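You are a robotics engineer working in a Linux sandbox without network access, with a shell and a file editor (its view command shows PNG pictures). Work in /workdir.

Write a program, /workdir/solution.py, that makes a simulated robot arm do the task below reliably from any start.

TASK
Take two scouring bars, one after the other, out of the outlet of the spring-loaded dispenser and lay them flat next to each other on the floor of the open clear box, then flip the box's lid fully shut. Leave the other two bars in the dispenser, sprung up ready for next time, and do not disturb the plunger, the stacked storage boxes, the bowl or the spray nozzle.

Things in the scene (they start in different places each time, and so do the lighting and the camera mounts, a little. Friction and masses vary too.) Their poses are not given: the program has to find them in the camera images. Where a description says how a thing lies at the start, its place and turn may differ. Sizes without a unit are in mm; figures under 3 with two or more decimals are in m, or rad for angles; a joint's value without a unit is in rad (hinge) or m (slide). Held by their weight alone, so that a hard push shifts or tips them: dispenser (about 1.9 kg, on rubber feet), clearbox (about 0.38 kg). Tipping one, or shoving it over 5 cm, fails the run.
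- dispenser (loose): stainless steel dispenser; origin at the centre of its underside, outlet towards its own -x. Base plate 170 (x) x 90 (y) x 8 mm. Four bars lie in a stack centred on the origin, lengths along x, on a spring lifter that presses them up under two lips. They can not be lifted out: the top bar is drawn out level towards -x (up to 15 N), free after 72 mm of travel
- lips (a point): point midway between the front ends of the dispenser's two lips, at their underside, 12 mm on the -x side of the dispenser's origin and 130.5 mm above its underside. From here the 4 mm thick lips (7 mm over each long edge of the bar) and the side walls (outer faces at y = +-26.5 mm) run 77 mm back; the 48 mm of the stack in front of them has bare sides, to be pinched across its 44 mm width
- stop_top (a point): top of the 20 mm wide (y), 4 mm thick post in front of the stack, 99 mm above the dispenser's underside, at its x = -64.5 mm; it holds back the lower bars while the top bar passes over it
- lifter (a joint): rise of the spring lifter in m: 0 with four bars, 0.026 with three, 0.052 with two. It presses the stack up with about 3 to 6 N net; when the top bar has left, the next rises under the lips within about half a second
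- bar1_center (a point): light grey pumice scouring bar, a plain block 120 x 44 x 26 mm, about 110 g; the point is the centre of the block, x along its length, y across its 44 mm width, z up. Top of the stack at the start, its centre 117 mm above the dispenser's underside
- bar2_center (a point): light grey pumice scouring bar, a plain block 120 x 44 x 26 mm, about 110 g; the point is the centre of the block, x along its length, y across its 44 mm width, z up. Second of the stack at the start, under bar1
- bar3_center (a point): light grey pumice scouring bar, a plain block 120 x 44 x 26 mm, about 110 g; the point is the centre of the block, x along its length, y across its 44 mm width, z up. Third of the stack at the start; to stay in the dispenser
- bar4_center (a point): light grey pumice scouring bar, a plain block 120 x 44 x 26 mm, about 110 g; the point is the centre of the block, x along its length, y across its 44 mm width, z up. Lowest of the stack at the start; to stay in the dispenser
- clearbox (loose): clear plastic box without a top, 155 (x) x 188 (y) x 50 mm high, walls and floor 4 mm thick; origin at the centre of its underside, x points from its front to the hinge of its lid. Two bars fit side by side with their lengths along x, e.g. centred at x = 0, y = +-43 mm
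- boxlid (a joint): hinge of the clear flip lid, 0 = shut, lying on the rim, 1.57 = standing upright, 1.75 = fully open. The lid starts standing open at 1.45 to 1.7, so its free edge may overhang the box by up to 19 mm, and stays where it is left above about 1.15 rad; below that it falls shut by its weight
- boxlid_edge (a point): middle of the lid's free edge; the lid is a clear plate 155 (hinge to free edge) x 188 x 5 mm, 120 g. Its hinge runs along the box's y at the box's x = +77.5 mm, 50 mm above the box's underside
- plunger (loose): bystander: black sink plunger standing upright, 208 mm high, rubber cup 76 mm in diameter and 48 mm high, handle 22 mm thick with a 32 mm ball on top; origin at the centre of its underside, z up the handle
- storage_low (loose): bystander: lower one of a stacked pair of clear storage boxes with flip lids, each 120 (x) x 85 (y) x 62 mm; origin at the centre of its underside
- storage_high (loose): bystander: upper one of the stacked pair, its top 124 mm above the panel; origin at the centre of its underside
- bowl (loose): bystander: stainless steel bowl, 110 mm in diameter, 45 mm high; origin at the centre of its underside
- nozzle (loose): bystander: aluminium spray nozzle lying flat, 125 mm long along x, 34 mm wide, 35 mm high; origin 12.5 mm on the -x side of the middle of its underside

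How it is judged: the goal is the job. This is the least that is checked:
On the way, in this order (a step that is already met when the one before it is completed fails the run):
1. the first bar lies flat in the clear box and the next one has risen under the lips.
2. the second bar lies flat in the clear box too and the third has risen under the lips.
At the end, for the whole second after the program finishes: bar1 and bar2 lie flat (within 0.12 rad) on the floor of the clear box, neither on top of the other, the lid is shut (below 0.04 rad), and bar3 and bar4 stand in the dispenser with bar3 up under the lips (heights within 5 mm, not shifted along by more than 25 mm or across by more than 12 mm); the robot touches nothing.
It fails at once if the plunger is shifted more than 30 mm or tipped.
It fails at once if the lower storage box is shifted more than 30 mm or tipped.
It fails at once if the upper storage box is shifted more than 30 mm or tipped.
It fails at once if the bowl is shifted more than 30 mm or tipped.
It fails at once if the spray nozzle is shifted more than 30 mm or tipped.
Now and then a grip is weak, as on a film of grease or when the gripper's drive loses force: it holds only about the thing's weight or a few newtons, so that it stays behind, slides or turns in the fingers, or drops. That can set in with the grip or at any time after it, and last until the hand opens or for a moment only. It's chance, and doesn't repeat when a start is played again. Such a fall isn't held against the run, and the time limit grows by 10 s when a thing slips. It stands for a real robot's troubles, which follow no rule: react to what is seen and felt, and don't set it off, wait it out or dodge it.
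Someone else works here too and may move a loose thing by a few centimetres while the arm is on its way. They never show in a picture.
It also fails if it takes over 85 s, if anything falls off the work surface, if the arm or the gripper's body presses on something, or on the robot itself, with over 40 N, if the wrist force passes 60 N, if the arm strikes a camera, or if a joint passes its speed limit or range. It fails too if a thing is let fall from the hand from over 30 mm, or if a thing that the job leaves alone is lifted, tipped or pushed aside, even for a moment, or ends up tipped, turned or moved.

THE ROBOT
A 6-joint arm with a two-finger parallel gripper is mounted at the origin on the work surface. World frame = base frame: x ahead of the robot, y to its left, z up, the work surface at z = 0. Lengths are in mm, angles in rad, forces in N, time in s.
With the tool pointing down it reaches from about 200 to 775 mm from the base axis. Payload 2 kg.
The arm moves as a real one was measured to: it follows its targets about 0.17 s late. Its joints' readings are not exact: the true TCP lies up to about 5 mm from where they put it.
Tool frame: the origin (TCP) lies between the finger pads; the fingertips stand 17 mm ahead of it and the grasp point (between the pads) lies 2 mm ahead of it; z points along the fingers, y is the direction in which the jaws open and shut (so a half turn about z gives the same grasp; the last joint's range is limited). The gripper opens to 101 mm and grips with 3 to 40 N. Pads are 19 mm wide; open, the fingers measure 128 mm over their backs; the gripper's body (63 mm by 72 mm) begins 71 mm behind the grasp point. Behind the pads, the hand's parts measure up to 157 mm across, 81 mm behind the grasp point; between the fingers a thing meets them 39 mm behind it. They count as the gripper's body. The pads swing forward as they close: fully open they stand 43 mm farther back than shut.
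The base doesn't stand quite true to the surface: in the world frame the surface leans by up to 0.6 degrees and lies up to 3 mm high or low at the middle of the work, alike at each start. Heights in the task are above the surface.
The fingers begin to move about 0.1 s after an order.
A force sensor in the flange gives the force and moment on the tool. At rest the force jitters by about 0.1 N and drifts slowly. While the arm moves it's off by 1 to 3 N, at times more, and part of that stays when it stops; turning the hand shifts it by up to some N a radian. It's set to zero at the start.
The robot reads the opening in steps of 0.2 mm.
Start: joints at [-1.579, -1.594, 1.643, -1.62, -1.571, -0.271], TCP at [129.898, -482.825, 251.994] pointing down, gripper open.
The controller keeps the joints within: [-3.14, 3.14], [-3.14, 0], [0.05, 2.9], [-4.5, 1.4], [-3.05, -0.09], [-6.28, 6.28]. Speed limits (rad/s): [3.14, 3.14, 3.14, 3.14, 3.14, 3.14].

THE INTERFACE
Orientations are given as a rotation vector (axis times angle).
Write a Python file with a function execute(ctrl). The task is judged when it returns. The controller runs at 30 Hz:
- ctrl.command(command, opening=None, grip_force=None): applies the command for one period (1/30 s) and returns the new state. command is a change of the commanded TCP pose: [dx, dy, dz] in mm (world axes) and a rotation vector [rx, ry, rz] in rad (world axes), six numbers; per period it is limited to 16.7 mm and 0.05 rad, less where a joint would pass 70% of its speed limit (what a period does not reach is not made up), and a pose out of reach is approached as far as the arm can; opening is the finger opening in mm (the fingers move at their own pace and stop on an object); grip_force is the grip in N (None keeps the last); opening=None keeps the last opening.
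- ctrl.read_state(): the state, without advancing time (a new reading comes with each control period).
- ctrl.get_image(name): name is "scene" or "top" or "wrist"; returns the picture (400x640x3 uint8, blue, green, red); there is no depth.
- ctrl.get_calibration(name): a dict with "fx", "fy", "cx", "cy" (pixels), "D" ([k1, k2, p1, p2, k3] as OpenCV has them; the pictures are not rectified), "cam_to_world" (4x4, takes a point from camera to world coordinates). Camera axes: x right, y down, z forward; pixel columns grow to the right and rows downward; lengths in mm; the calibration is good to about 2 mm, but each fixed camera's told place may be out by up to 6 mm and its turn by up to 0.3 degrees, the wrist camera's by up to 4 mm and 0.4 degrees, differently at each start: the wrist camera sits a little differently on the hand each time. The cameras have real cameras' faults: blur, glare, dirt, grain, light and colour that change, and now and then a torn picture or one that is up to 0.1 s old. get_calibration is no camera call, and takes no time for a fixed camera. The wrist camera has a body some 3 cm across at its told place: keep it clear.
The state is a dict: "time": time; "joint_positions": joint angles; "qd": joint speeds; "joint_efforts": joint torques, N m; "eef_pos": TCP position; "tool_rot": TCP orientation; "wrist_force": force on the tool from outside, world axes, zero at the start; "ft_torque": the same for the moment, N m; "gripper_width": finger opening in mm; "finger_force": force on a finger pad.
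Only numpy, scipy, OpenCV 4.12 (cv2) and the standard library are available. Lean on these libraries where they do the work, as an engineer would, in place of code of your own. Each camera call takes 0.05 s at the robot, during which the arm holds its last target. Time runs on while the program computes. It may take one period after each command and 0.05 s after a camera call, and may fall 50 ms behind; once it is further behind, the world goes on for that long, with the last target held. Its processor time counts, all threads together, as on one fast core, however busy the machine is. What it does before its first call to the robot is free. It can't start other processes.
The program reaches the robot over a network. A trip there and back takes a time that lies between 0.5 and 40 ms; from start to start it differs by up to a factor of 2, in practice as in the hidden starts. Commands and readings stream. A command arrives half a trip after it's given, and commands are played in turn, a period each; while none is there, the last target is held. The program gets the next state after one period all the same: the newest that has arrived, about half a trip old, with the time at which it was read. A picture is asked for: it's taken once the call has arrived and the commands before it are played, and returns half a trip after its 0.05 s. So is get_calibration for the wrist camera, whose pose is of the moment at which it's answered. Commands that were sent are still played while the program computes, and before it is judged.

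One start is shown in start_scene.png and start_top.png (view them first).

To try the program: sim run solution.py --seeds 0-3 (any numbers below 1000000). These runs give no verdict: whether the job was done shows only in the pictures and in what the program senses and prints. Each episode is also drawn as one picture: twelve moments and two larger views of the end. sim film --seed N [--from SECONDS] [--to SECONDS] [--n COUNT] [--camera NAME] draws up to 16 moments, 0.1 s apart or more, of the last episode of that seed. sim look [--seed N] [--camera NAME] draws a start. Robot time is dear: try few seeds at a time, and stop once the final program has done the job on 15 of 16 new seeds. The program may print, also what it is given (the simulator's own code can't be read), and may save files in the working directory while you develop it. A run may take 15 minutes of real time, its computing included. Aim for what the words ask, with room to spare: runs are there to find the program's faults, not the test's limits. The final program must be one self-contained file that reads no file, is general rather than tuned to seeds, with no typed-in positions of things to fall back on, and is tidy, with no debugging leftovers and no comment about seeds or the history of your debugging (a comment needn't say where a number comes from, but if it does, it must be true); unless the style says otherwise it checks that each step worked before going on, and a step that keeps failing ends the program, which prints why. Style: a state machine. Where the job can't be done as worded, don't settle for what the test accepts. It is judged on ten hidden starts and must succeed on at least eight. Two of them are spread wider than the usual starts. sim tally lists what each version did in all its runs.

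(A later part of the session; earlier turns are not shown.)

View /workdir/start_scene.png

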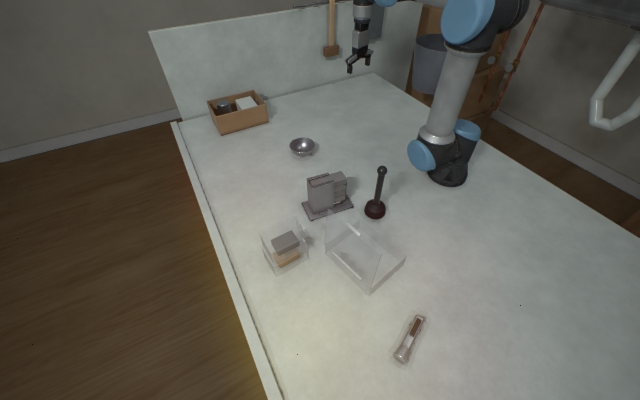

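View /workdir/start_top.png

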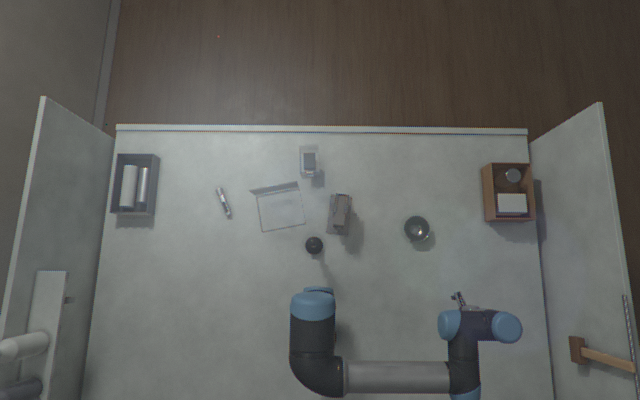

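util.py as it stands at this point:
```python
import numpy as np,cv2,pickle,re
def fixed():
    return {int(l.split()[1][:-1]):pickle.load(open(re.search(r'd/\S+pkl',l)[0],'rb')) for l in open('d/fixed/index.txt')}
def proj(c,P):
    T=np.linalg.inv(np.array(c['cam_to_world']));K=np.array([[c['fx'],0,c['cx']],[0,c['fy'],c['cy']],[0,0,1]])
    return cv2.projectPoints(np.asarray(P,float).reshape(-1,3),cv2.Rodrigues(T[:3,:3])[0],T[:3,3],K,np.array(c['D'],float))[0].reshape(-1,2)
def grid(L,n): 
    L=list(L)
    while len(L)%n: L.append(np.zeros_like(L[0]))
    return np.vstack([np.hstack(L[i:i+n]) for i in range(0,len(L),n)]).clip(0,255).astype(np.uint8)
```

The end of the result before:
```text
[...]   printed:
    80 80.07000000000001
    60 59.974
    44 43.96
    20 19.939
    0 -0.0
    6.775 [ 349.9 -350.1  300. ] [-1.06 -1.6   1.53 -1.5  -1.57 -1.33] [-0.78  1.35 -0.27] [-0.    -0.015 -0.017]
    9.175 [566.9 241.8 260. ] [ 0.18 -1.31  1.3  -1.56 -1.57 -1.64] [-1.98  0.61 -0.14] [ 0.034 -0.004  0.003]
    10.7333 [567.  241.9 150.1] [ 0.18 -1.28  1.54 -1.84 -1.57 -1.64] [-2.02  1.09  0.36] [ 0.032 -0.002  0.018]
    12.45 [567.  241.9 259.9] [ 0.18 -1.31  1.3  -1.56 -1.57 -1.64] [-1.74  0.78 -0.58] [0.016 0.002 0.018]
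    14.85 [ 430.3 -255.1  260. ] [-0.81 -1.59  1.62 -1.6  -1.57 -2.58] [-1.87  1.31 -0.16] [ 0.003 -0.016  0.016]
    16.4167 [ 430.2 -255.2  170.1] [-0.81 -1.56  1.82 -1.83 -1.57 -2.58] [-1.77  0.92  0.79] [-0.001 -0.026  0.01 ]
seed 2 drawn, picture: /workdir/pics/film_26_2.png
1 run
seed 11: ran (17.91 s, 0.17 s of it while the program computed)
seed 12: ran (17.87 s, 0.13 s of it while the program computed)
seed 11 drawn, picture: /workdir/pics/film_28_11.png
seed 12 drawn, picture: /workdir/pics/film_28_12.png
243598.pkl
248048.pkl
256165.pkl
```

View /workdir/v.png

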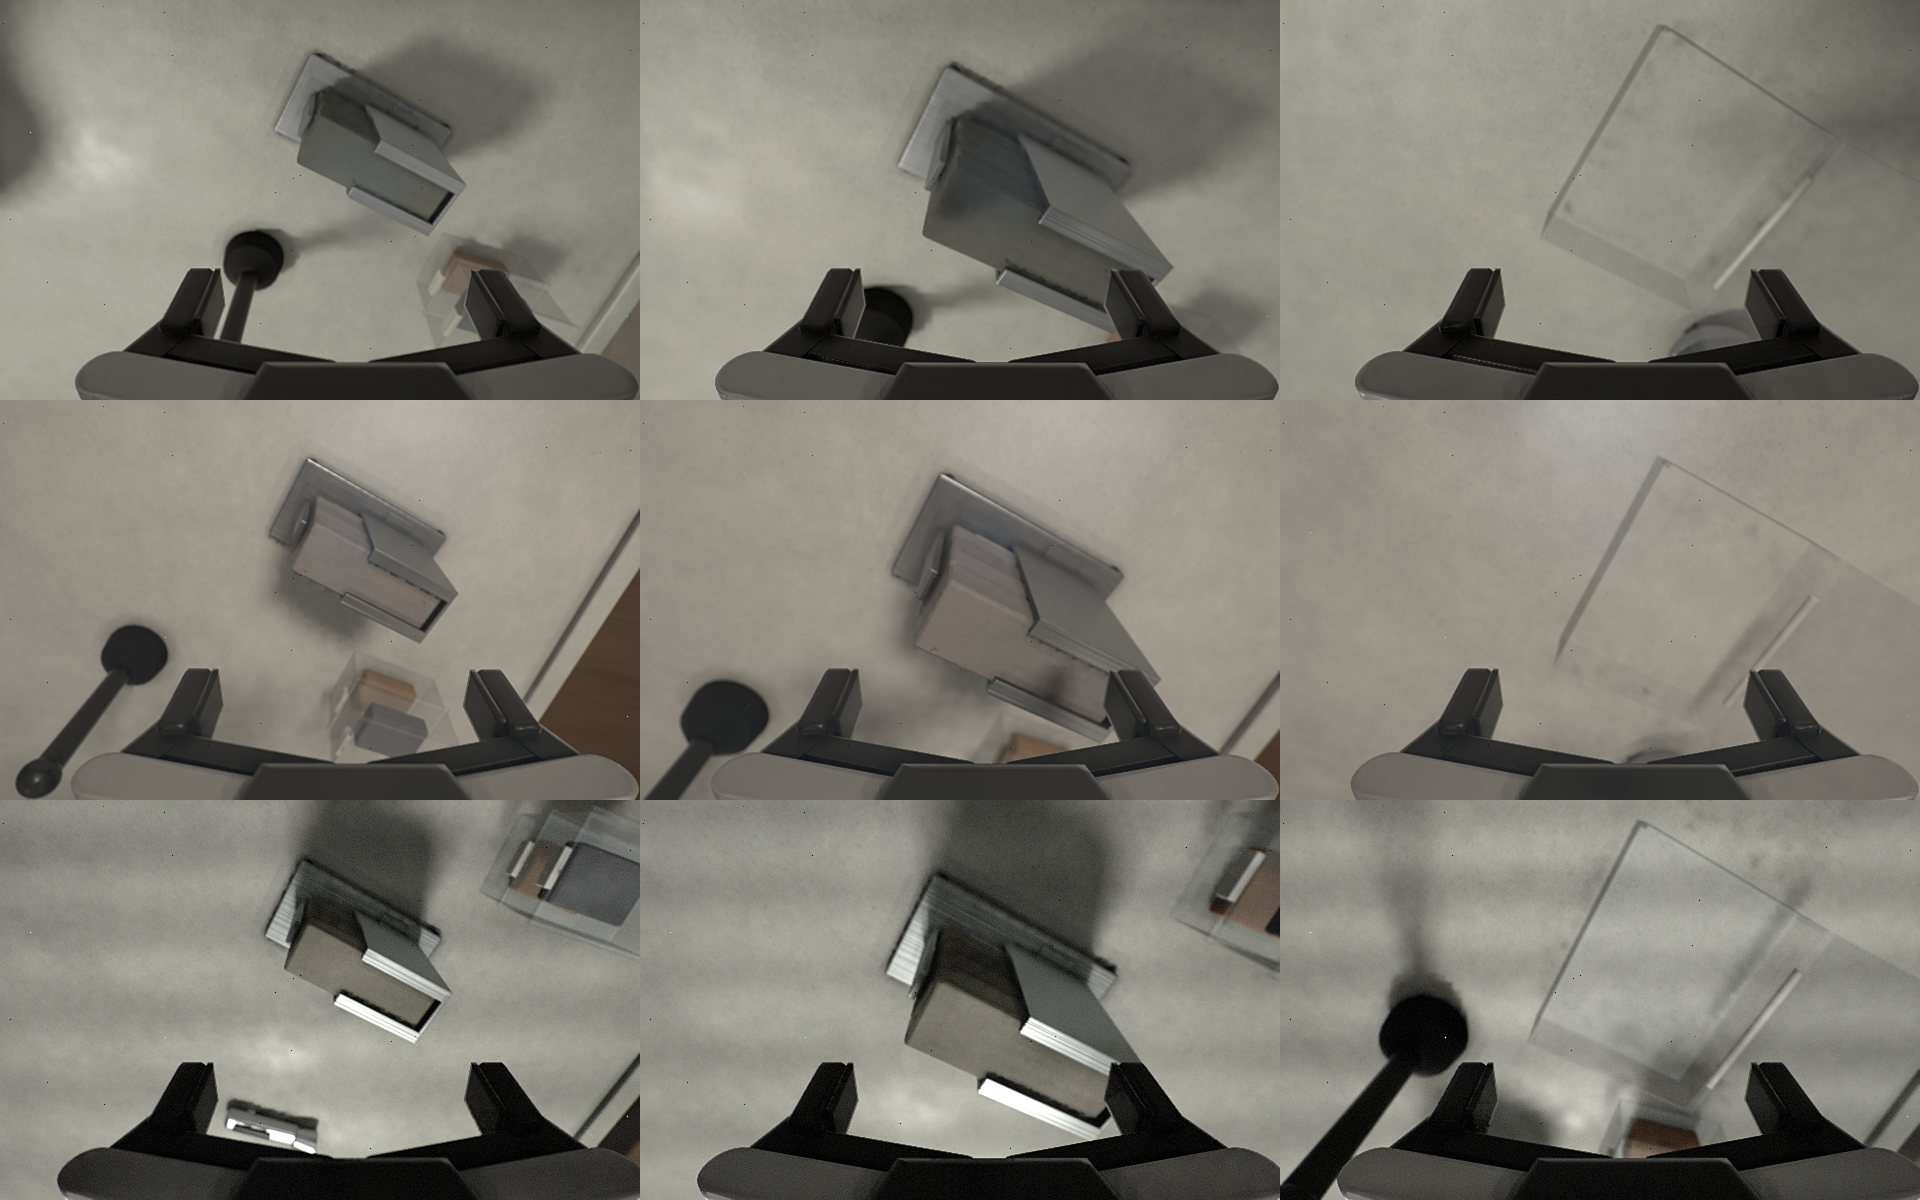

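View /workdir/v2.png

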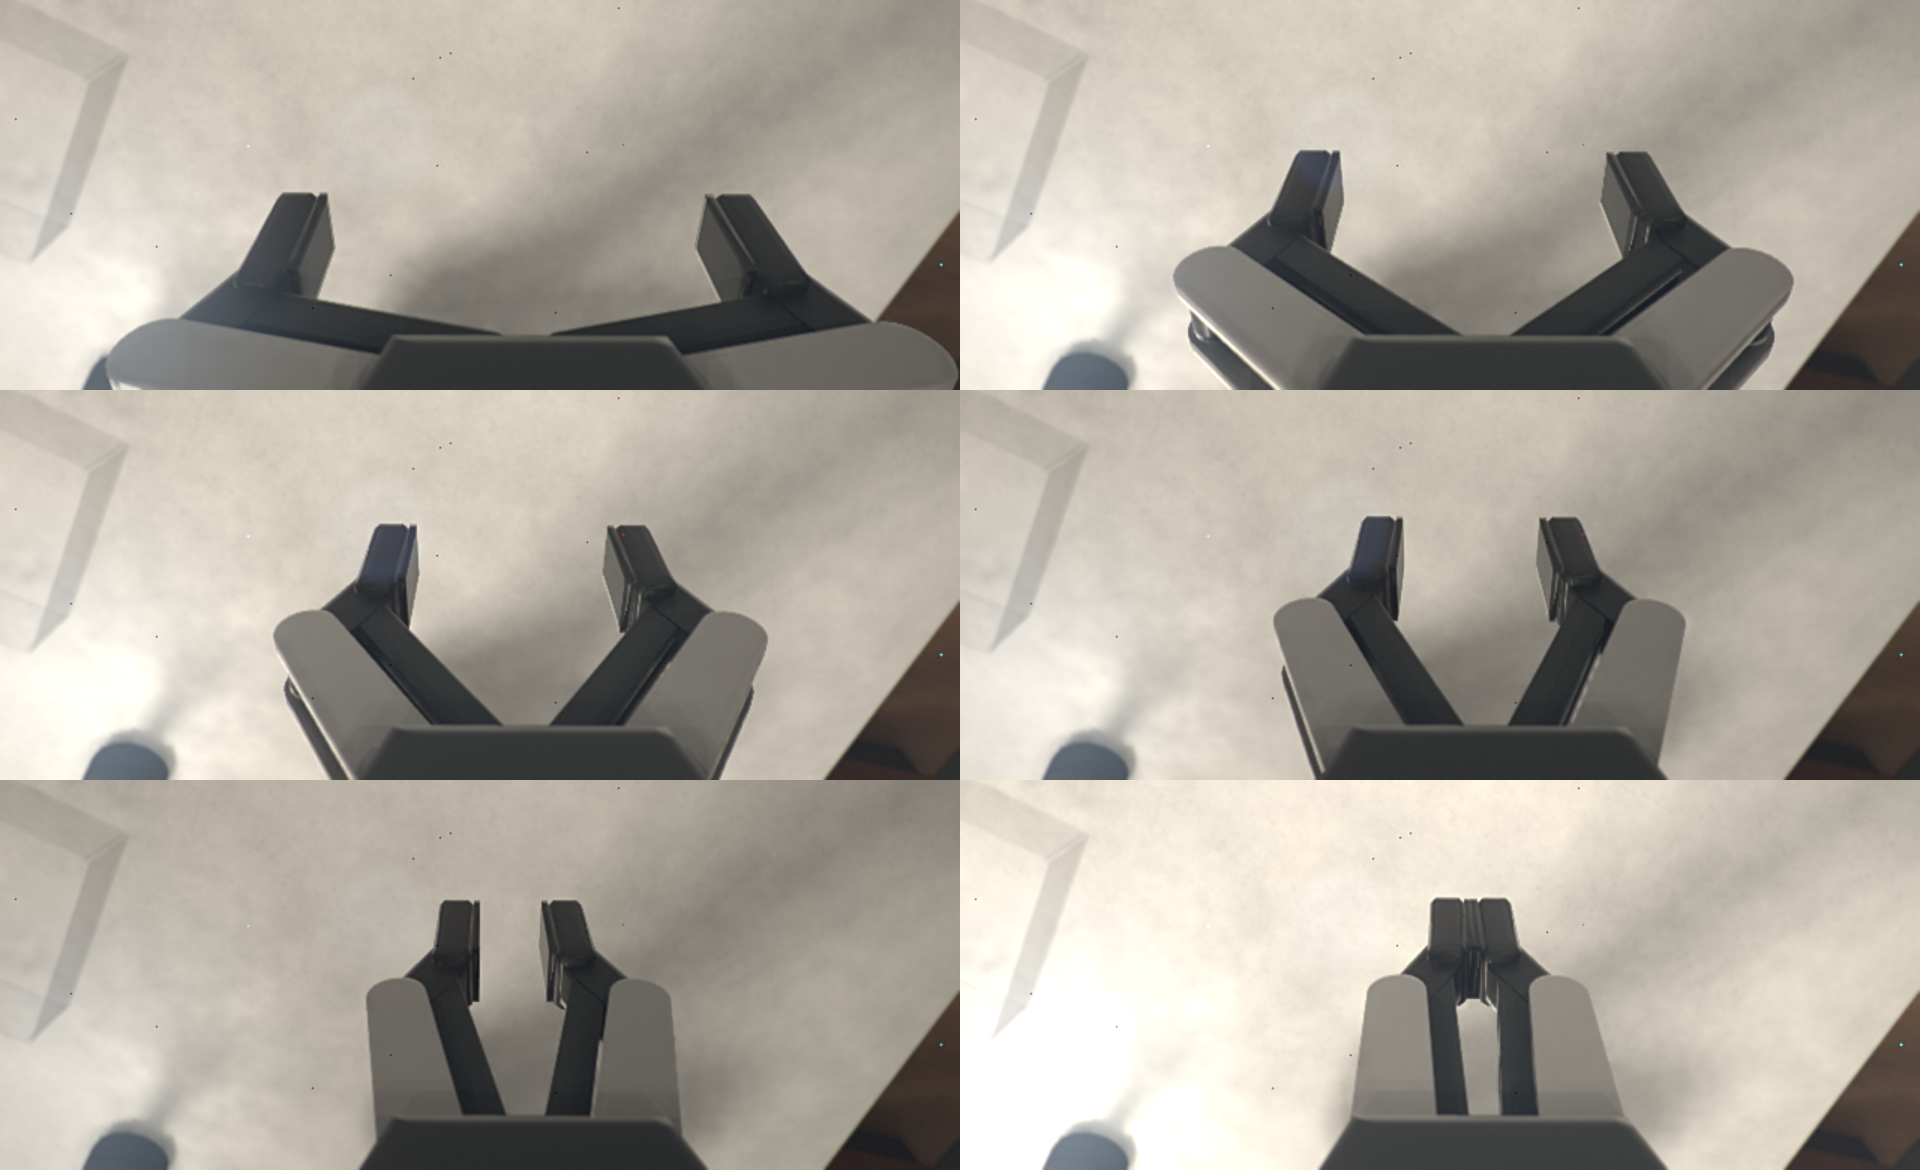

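```bash
cd /workdir; cat > p1_vision.py <<'E'
import itertools
from dataclasses import dataclass

import cv2
import numpy as np
from scipy import ndimage, optimize
from scipy.spatial.transform import Rotation

# ---------------------------------------------------------------- geometry

def frame(position, yaw=0.0, pitch=0.0, roll=0.0):
    """4x4 pose from a position and z-y-x Euler angles."""
    pose = np.eye(4)
    pose[:3, :3] = Rotation.from_euler("ZYX", [yaw, pitch, roll]).as_matrix()
    pose[:3, 3] = position
    return pose


def apply(pose, points):
    return np.asarray(points, float) @ pose[:3, :3].T + pose[:3, 3]


def block(x, y, z):
    """Axis-aligned block as its lowest and highest corner."""
    return np.array([sorted(x), sorted(y), sorted(z)], float).T


def corners(solid):
    return np.array(list(itertools.product(*solid.T)))


def block_edges(solid, eye, outline_only=False):
    """The edges of a block that face an eye, or only those on its outline."""
    facing = np.array([eye < solid[0], eye > solid[1]])
    edges = []
    for (a, b), (i, j) in itertools.product(((0, 1), (0, 2), (1, 2)), np.ndindex(2, 2)):
        faces = int(facing[i, a]) + int(facing[j, b])
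        if faces == 1 or (faces == 2 and not outline_only):
            edge = solid.copy()
            edge[:, a], edge[:, b] = solid[i, a], solid[j, b]
            edges.append(edge)
    return edges


def split(edges, length=12.0):
    """Cut edges into short pieces: an array (piece, end, xyz)."""
    pieces = []
    for start, end in np.asarray(edges, float):
        knots = np.linspace(start, end, max(1, round(np.linalg.norm(end - start) / length)) + 1)
        pieces.append(np.stack([knots[:-1], knots[1:]], axis=1))
    return np.concatenate(pieces)


def unhidden(pieces, solids, eye):
    """The pieces whose line of sight to the eye passes through none of the solids."""
    middle = pieces.mean(axis=1)
    ray = eye - middle + 1e-6
    seen = np.ones(len(pieces), bool)
    for low, high in solids:
        a, b = (low + 0.2 - middle) / ray, (high - 0.2 - middle) / ray
        seen &= np.minimum(a, b).max(axis=1).clip(0) > np.maximum(a, b).min(axis=1)
    return pieces[seen]


# ---------------------------------------------------------------- models
BAR = block((-60, 60), (-22, 22), (-13, 13))
STACK = block((-60, 60), (-22, 22), (26.5, 130.5))
BASE_PLATE = block((-85, 85), (-45, 45), (0, 8))
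DISPENSER_SOLIDS = [BASE_PLATE, STACK, block((61, 65), (-26.5, 26.5), (8, 134.5)),
                    block((-66.5, -62.5), (-10, 10), (8, 99))]
DISPENSER_SOLIDS += [block((-12, 65), (s * 22.5, s * 26.5), (8, 134.5)) for s in (-1, 1)]
DISPENSER_SOLIDS += [block((-12, 65), (s * 15, s * 26.5), (130.5, 134.5)) for s in (-1, 1)]


def ring(x, y, z):
    """The four edges of a level rectangle."""
    return ([[(x[0], b, z), (x[1], b, z)] for b in y] + [[(a, y[0], z), (a, y[1], z)] for a in x])


def dispenser_edges(eye, with_stack=True):
    edges = block_edges(BASE_PLATE, eye, outline_only=True)
    edges += ring((-12, 65), (-26.5, 26.5), 134.5)[:2] + [[(65, -26.5, 134.5), (65, 26.5, 134.5)]]
    for s in (-1, 1):
        edges += [[(-12, s * 15, 134.5), (61, s * 15, 134.5)],
                  [(-12, s * 15, 134.5), (-12, s * 26.5, 134.5)],
                  [(-12, s * 26.5, 8), (-12, s * 26.5, 134.5)],
                  [(65, s * 26.5, 8), (65, s * 26.5, 134.5)]]
    if with_stack:
        edges += ring((-60, -12), (-22, 22), 130.5)[:3]
        edges += [[(-60, s * 22, 26.5), (-60, s * 22, 130.5)] for s in (-1, 1)]
    return unhidden(split(edges), DISPENSER_SOLIDS, eye)


BOX_WALLS = ([block((s * 73.5, s * 77.5), (-94, 94), (0, 50)) for s in (-1, 1)]
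             + [block((-77.5, 77.5), (s * 90, s * 94), (0, 50)) for s in (-1, 1)])
LID = block((-155, 0), (-94, 94), (0, 5))


def box_edges(eye):
    edges = [e for wall in BOX_WALLS for e in block_edges(wall, eye, outline_only=True)]
    return split([e for e in edges if np.linalg.norm(e[1] - e[0]) > 10], 18)


def lid_edges(eye):
    return split([e for e in block_edges(LID, eye, outline_only=True) if np.linalg.norm(e[1] - e[0]) > 10], 18)


def bar_edges(eye):
    return split(block_edges(BAR, eye), 10)


def upright(p):
    """Pose of a thing standing on the surface, from (x, y, z, yaw, ...)."""
    return frame(p[:3], p[3])


def lid_pose(p):
    """Pose of the lid, from the box's (x, y, z, yaw, lid angle)."""
    return upright(p) @ frame((77.5, 0, 50), pitch=p[4])


DISPENSER = [(dispenser_edges, upright)]
BOX = [(box_edges, upright), (lid_edges, lid_pose)]

# ---------------------------------------------------------------- vision

class View:
    """Averaged, rectified pictures from one camera pose, with the light evened out."""

    def __init__(self, pictures, calibration, pose):
        c = calibration
        self.K = np.array([[c["fx"], 0, c["cx"]], [0, c["fy"], c["cy"]], [0, 0, 1]])
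        grey = sum(p.astype(np.float32) @ np.float32([0.25, 0.5, 0.25]) for p in pictures) / len(pictures)
        median = cv2.medianBlur(grey, 3)
        spread = 8 * np.median(np.abs(grey - median)[::4, ::4]) + 0.04 * median
        grey = np.clip(grey, median - spread, median + spread)
        self.grey = cv2.GaussianBlur(cv2.undistort(grey, self.K, np.array(c["D"], float)), (0, 0), 0.9)
        self.level = self.grey / (cv2.blur(self.grey, (41, 41)) + 2)
        self.clear = np.zeros(grey.shape, np.uint8)
        self.clear[7:-7, 7:-7] = 1
        self.place(pose)

    def place(self, pose):
        self.eye = pose[:3, 3]
        self.P = self.K @ np.linalg.inv(pose)[:3]

    def project(self, points):
        q = points @ self.P[:, :3].T + self.P[:, 3]
        return q[..., :2] / np.maximum(q[..., 2:], 1.0)

    def hide(self, points):
        """Ignore the part of the picture that is covered by the hull of the points."""
        hull = cv2.convexHull(self.project(points).clip(-5000, 5000).round().astype(np.int32))
        cv2.fillConvexPoly(self.clear, hull, 0)
        cv2.polylines(self.clear, [hull], True, 0, 9)

    def shows(self, pixels):
        u, v = np.moveaxis(pixels.round().astype(int), -1, 0)
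        return self.clear[v.clip(0, self.clear.shape[0] - 1), u.clip(0, self.clear.shape[1] - 1)] > 0


def sweep(views, edges, low, high, yaws, step, count=1):
    """Match level edges at every place on a grid; returns the best (x, y, yaw, score)."""
    pieces = split(edges, 14)
    middles, along_x = pieces.mean(axis=1), pieces[:, 0, 1] == pieces[:, 1, 1]
    pad = int(np.linalg.norm(middles[:, :2], axis=1).max() / step) + 2
    nx, ny = (np.subtract(high, low) / step).astype(int) + 1
    total = np.zeros((len(yaws), nx, ny), np.float32)
    for view, z in itertools.product(views, np.unique(middles[:, 2])):
        plane = view.P @ np.array([[0, step, low[0] - pad * step], [step, 0, low[1] - pad * step],
                                   [0, 0, z], [0, 0, 1]])
        size = (ny + 2 * pad, nx + 2 * pad)
        warped = cv2.warpPerspective(view.level, plane, size, flags=cv2.INTER_LINEAR | cv2.WARP_INVERSE_MAP)
        clear = cv2.warpPerspective(view.clear, plane, size, flags=cv2.WARP_INVERSE_MAP) > 0
        if not clear.any():
            continue
        gx, gy = cv2.Sobel(warped, -1, 0, 1), cv2.Sobel(warped, -1, 1, 0)
        power = gx * gx + gy * gy
        weight = clear / (power + 9 * np.median(power[clear][::7]) + np.float32(1e-6))
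        cos2, sin2 = (cv2.GaussianBlur(f * weight, (0, 0), 1.0) for f in (gx * gx - gy * gy, 2 * gx * gy))
        level = middles[:, 2] == z
        for scores, yaw in zip(total, yaws):
            across = cos2 * np.float32(np.cos(2 * yaw)) + sin2 * np.float32(np.sin(2 * yaw))
            fields = (across, -across)
            cells = (apply(frame((0, 0, 0), yaw), middles[level])[:, :2] / step).round().astype(int) + pad
            for (i, j), k in zip(cells, along_x[level]):
                scores += fields[int(k)][i:i + nx, j:j + ny]
    best, found, reach = total.max(axis=0), [], int(15 / step)
    for _ in range(count):
        i, j = np.unravel_index(best.argmax(), best.shape)
        found.append((low[0] + i * step, low[1] + j * step, yaws[total[:, i, j].argmax()],
                      best[i, j] / (len(pieces) * len(views))))
        best[max(0, i - reach):i + reach + 1, max(0, j - reach):j + reach + 1] = -np.inf
    return np.array(found)


def edge_table(view, edges, pose_of, params, spread, reach):
    """Edge strength across each visible piece of a model, and how the piece moves with the parameters."""
    pose = pose_of(params)
    pieces = edges(apply(np.linalg.inv(pose), view.eye))
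    ends = view.project(apply(pose, pieces))
    along = ends[:, 1] - ends[:, 0]
    keep = view.shows(ends).all(axis=1) & (np.linalg.norm(along, axis=1) > 1.5)
    pieces, ends, along = pieces[keep], ends[keep], along[keep]
    if not len(pieces):
        return np.zeros((0, 4 * reach + 1)), np.zeros((0, len(params)))
    normal = along[:, ::-1] * (1, -1) / np.linalg.norm(along, axis=1, keepdims=True)
    shifts = [view.project(apply(pose_of(params + d), pieces)) - ends for d in np.diag(spread) * 0.1]
    slopes = np.einsum("pned,nd->np", shifts, normal) * 5
    points = ends[:, :1] + np.linspace(0.05, 0.95, 10)[:, None] * along[:, None]
    grid = points[:, :, None] + np.arange(-reach, reach + 0.1, 0.5)[:, None] * normal[:, None, None]
    samples = cv2.remap(view.level, grid.reshape(len(pieces), -1, 2).astype(np.float32), None,
                        cv2.INTER_LINEAR, borderMode=cv2.BORDER_REPLICATE).reshape(grid.shape[:3])
    step = np.abs(ndimage.gaussian_filter1d(samples.mean(axis=1), 1.0, order=1))
    strength = step / (ndimage.maximum_filter1d(step, 15) + 2.5 * np.percentile(step, 40) + 1e-5)
    return strength * view.shows(grid[:, 5]), slopes


def fit(views, model, params, spread, reach=14, passes=2):
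    """Adjust a model's parameters until its edges lie on the pictures' edges.

    spread is how far off each parameter may be. Returns the parameters and a score: how much
    stronger the pictures' edges are under the model than beside it (0 for no match, about 0.5 at best).
    """
    params, spread = np.array(params, float), np.array(spread, float)
    prior, rng, score = params.copy(), np.random.default_rng(0), 0.0
    for turn in range(passes):
        tables = [edge_table(v, *part, params, spread, reach) for v in views for part in model]
        strength, slopes = (np.concatenate(t) for t in zip(*tables))
        if len(strength) < 6:
            return params, 0.0
        rows, last = np.arange(len(strength)), strength.shape[1] - 1
        offset = (params - prior) / np.maximum(spread, 1e-9)

        def merit(trials, table):
            column = (2 * (trials @ slopes.T + reach)).clip(0, last - 1e-6)
            left = column.astype(int)
            value = table[rows, left] + (column - left) * (table[rows, left + 1] - table[rows, left])
            return value.sum(axis=-1) - 0.25 * ((trials + offset) ** 2).sum(axis=-1)

        best = np.zeros(len(params))
        if turn == 0:
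            trials = rng.normal(size=(2500, len(params))) * (spread > 0)
            blurred = ndimage.gaussian_filter1d(strength, 2.0)
            for keep, jitter in ((40, 0.25), (15, 0.1)):
                leaders = trials[np.argsort(merit(trials, blurred))[-keep:]]
                trials = np.repeat(leaders, 30, axis=0)
                trials += jitter * rng.normal(size=trials.shape) * (spread > 0)
            best = trials[merit(trials, strength).argmax()]
        simplex = np.vstack([best, best + 0.1 * np.eye(len(best))])
        best = optimize.minimize(lambda t: -merit(t, strength), best, method="Nelder-Mead",
                                 options={"initial_simplex": simplex, "xatol": 0.01, "fatol": 0.02}).x
        params = params + best * spread
        score = merit(best, strength) / len(strength) - strength.mean()
    return params, score
E
cat >> util.py <<'E'
def draw(v,model,p,scale=1,im=None,col=(0,0,255)):
    import p1_vision as S
    if im is None:
        g=(v.grey*150/np.percentile(v.grey,70)).clip(0,255).astype(np.uint8)
        im=cv2.cvtColor(g,8); im[v.clear==0,0]=120; im=cv2.resize(im,None,fx=scale,fy=scale,interpolation=cv2.INTER_CUBIC)
    for e,po in model:
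        T=po(p); pc=e(S.apply(np.linalg.inv(T),v.eye))
        for a,b in (v.project(S.apply(T,pc))+.5)*scale-.5:
            a,b=a+(b-a)*.3,a+(b-a)*.7
            if max(abs(a).max(),abs(b).max())<1e4: cv2.line(im,tuple((a*16).astype(int)),tuple((b*16).astype(int)),col,1,cv2.LINE_AA,4)
    return im
E
cat > t2.py <<'E'
from util import *; from p1_vision import *; import glob,time
np.set_printoptions(precision=3,suppress=True,linewidth=150)
L=[];M=[]
for f in sorted(glob.glob('d/close/*')):
  d,b,o=pickle.load(open(f,'rb'))
  for t,n,fr,c,s in o:
    if n=='wrist' and t in('d260','d150','b260','b170'):
        v=View(fr,c,np.array(c['cam_to_world'])); t0=time.process_time()
        if t[0]=='d':
            E=ring((-85,85),(-45,45),6)+ring((-12,65),(-26.5,26.5),134)[:2]+ring((-12,61),(-15,15),134)[:2]+ring((-60,-12),(-22,22),130)[:3]
            x=sweep([v],E,d[:2]-50,d[:2]+50,d[2]+np.arange(-.3,.31,.04),2.)[0]
            p,sc=fit([v],DISPENSER,[x[0],x[1],0,x[2]],[3,3,4,.02]); L.append(draw(v,DISPENSER,p,2.5)[50:850,550:1350])
        else:
            x=sweep([v],ring((-76,76),(-92,92),50)+ring((-76,76),(-92,92),2),b[:2]-50,b[:2]+50,b[2]+np.arange(-.3,.31,.04),2.)[0]
            p,sc=fit([v],BOX,[x[0],x[1],0,x[2],1.57],[3,3,4,.02,.08]); M.append(draw(v,BOX,p,1.5))
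        print(t,x,p,round(sc,2),round(time.process_time()-t0,2))
cv2.imwrite('v.png',grid(L,2));cv2.imwrite('v2.png',grid(M,2))
E
OMP_NUM_THREADS=1 python3 t2.py
```

View /workdir/v.png

View /workdir/v2.png

```text
d260 [500.   175.    -0.28   0.45] [502.048 173.54    1.387  -0.28 ] 0.29 0.14
d150 [500.    173.     -0.28    0.379] [501.534 172.344  -3.539  -0.277] 0.25 0.11
b260 [ 386.    -274.      -0.22     0.606] [ 387.267 -274.925    5.243   -0.222    1.567] 0.24 0.12
b170 [ 384.    -274.      -0.22     0.479] [ 385.476 -275.429    3.803   -0.219    1.524] 0.24 0.13
d260 [598.    230.     -0.27    0.402] [598.576 231.361   0.269  -0.253] 0.26 0.13
d150 [598.    230.     -0.23    0.358] [598.537 230.029   3.518  -0.249] 0.26 0.14
b260 [ 484.    -280.      -0.28     0.529] [ 484.115 -279.551    7.563   -0.274    1.586] 0.27 0.14
b170 [ 498.    -288.      -0.28     0.468] [ 499.617 -288.837    6.023   -0.272    1.649] 0.25 0.15
d260 [ 483.   -162.     -0.18    0.53] [ 484.841 -162.146    0.212   -0.184] 0.35 0.11
d150 [ 483.    -162.      -0.18     0.443] [ 484.504 -162.48     1.17    -0.184] 0.28 0.11
b260 [590.    152.     -0.23    0.465] [589.799 152.092  13.318  -0.237   1.474] 0.22 0.11
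b170 [590.    152.     -0.23    0.409] [590.526 151.401   0.972  -0.237   1.673] 0.25 0.09
```

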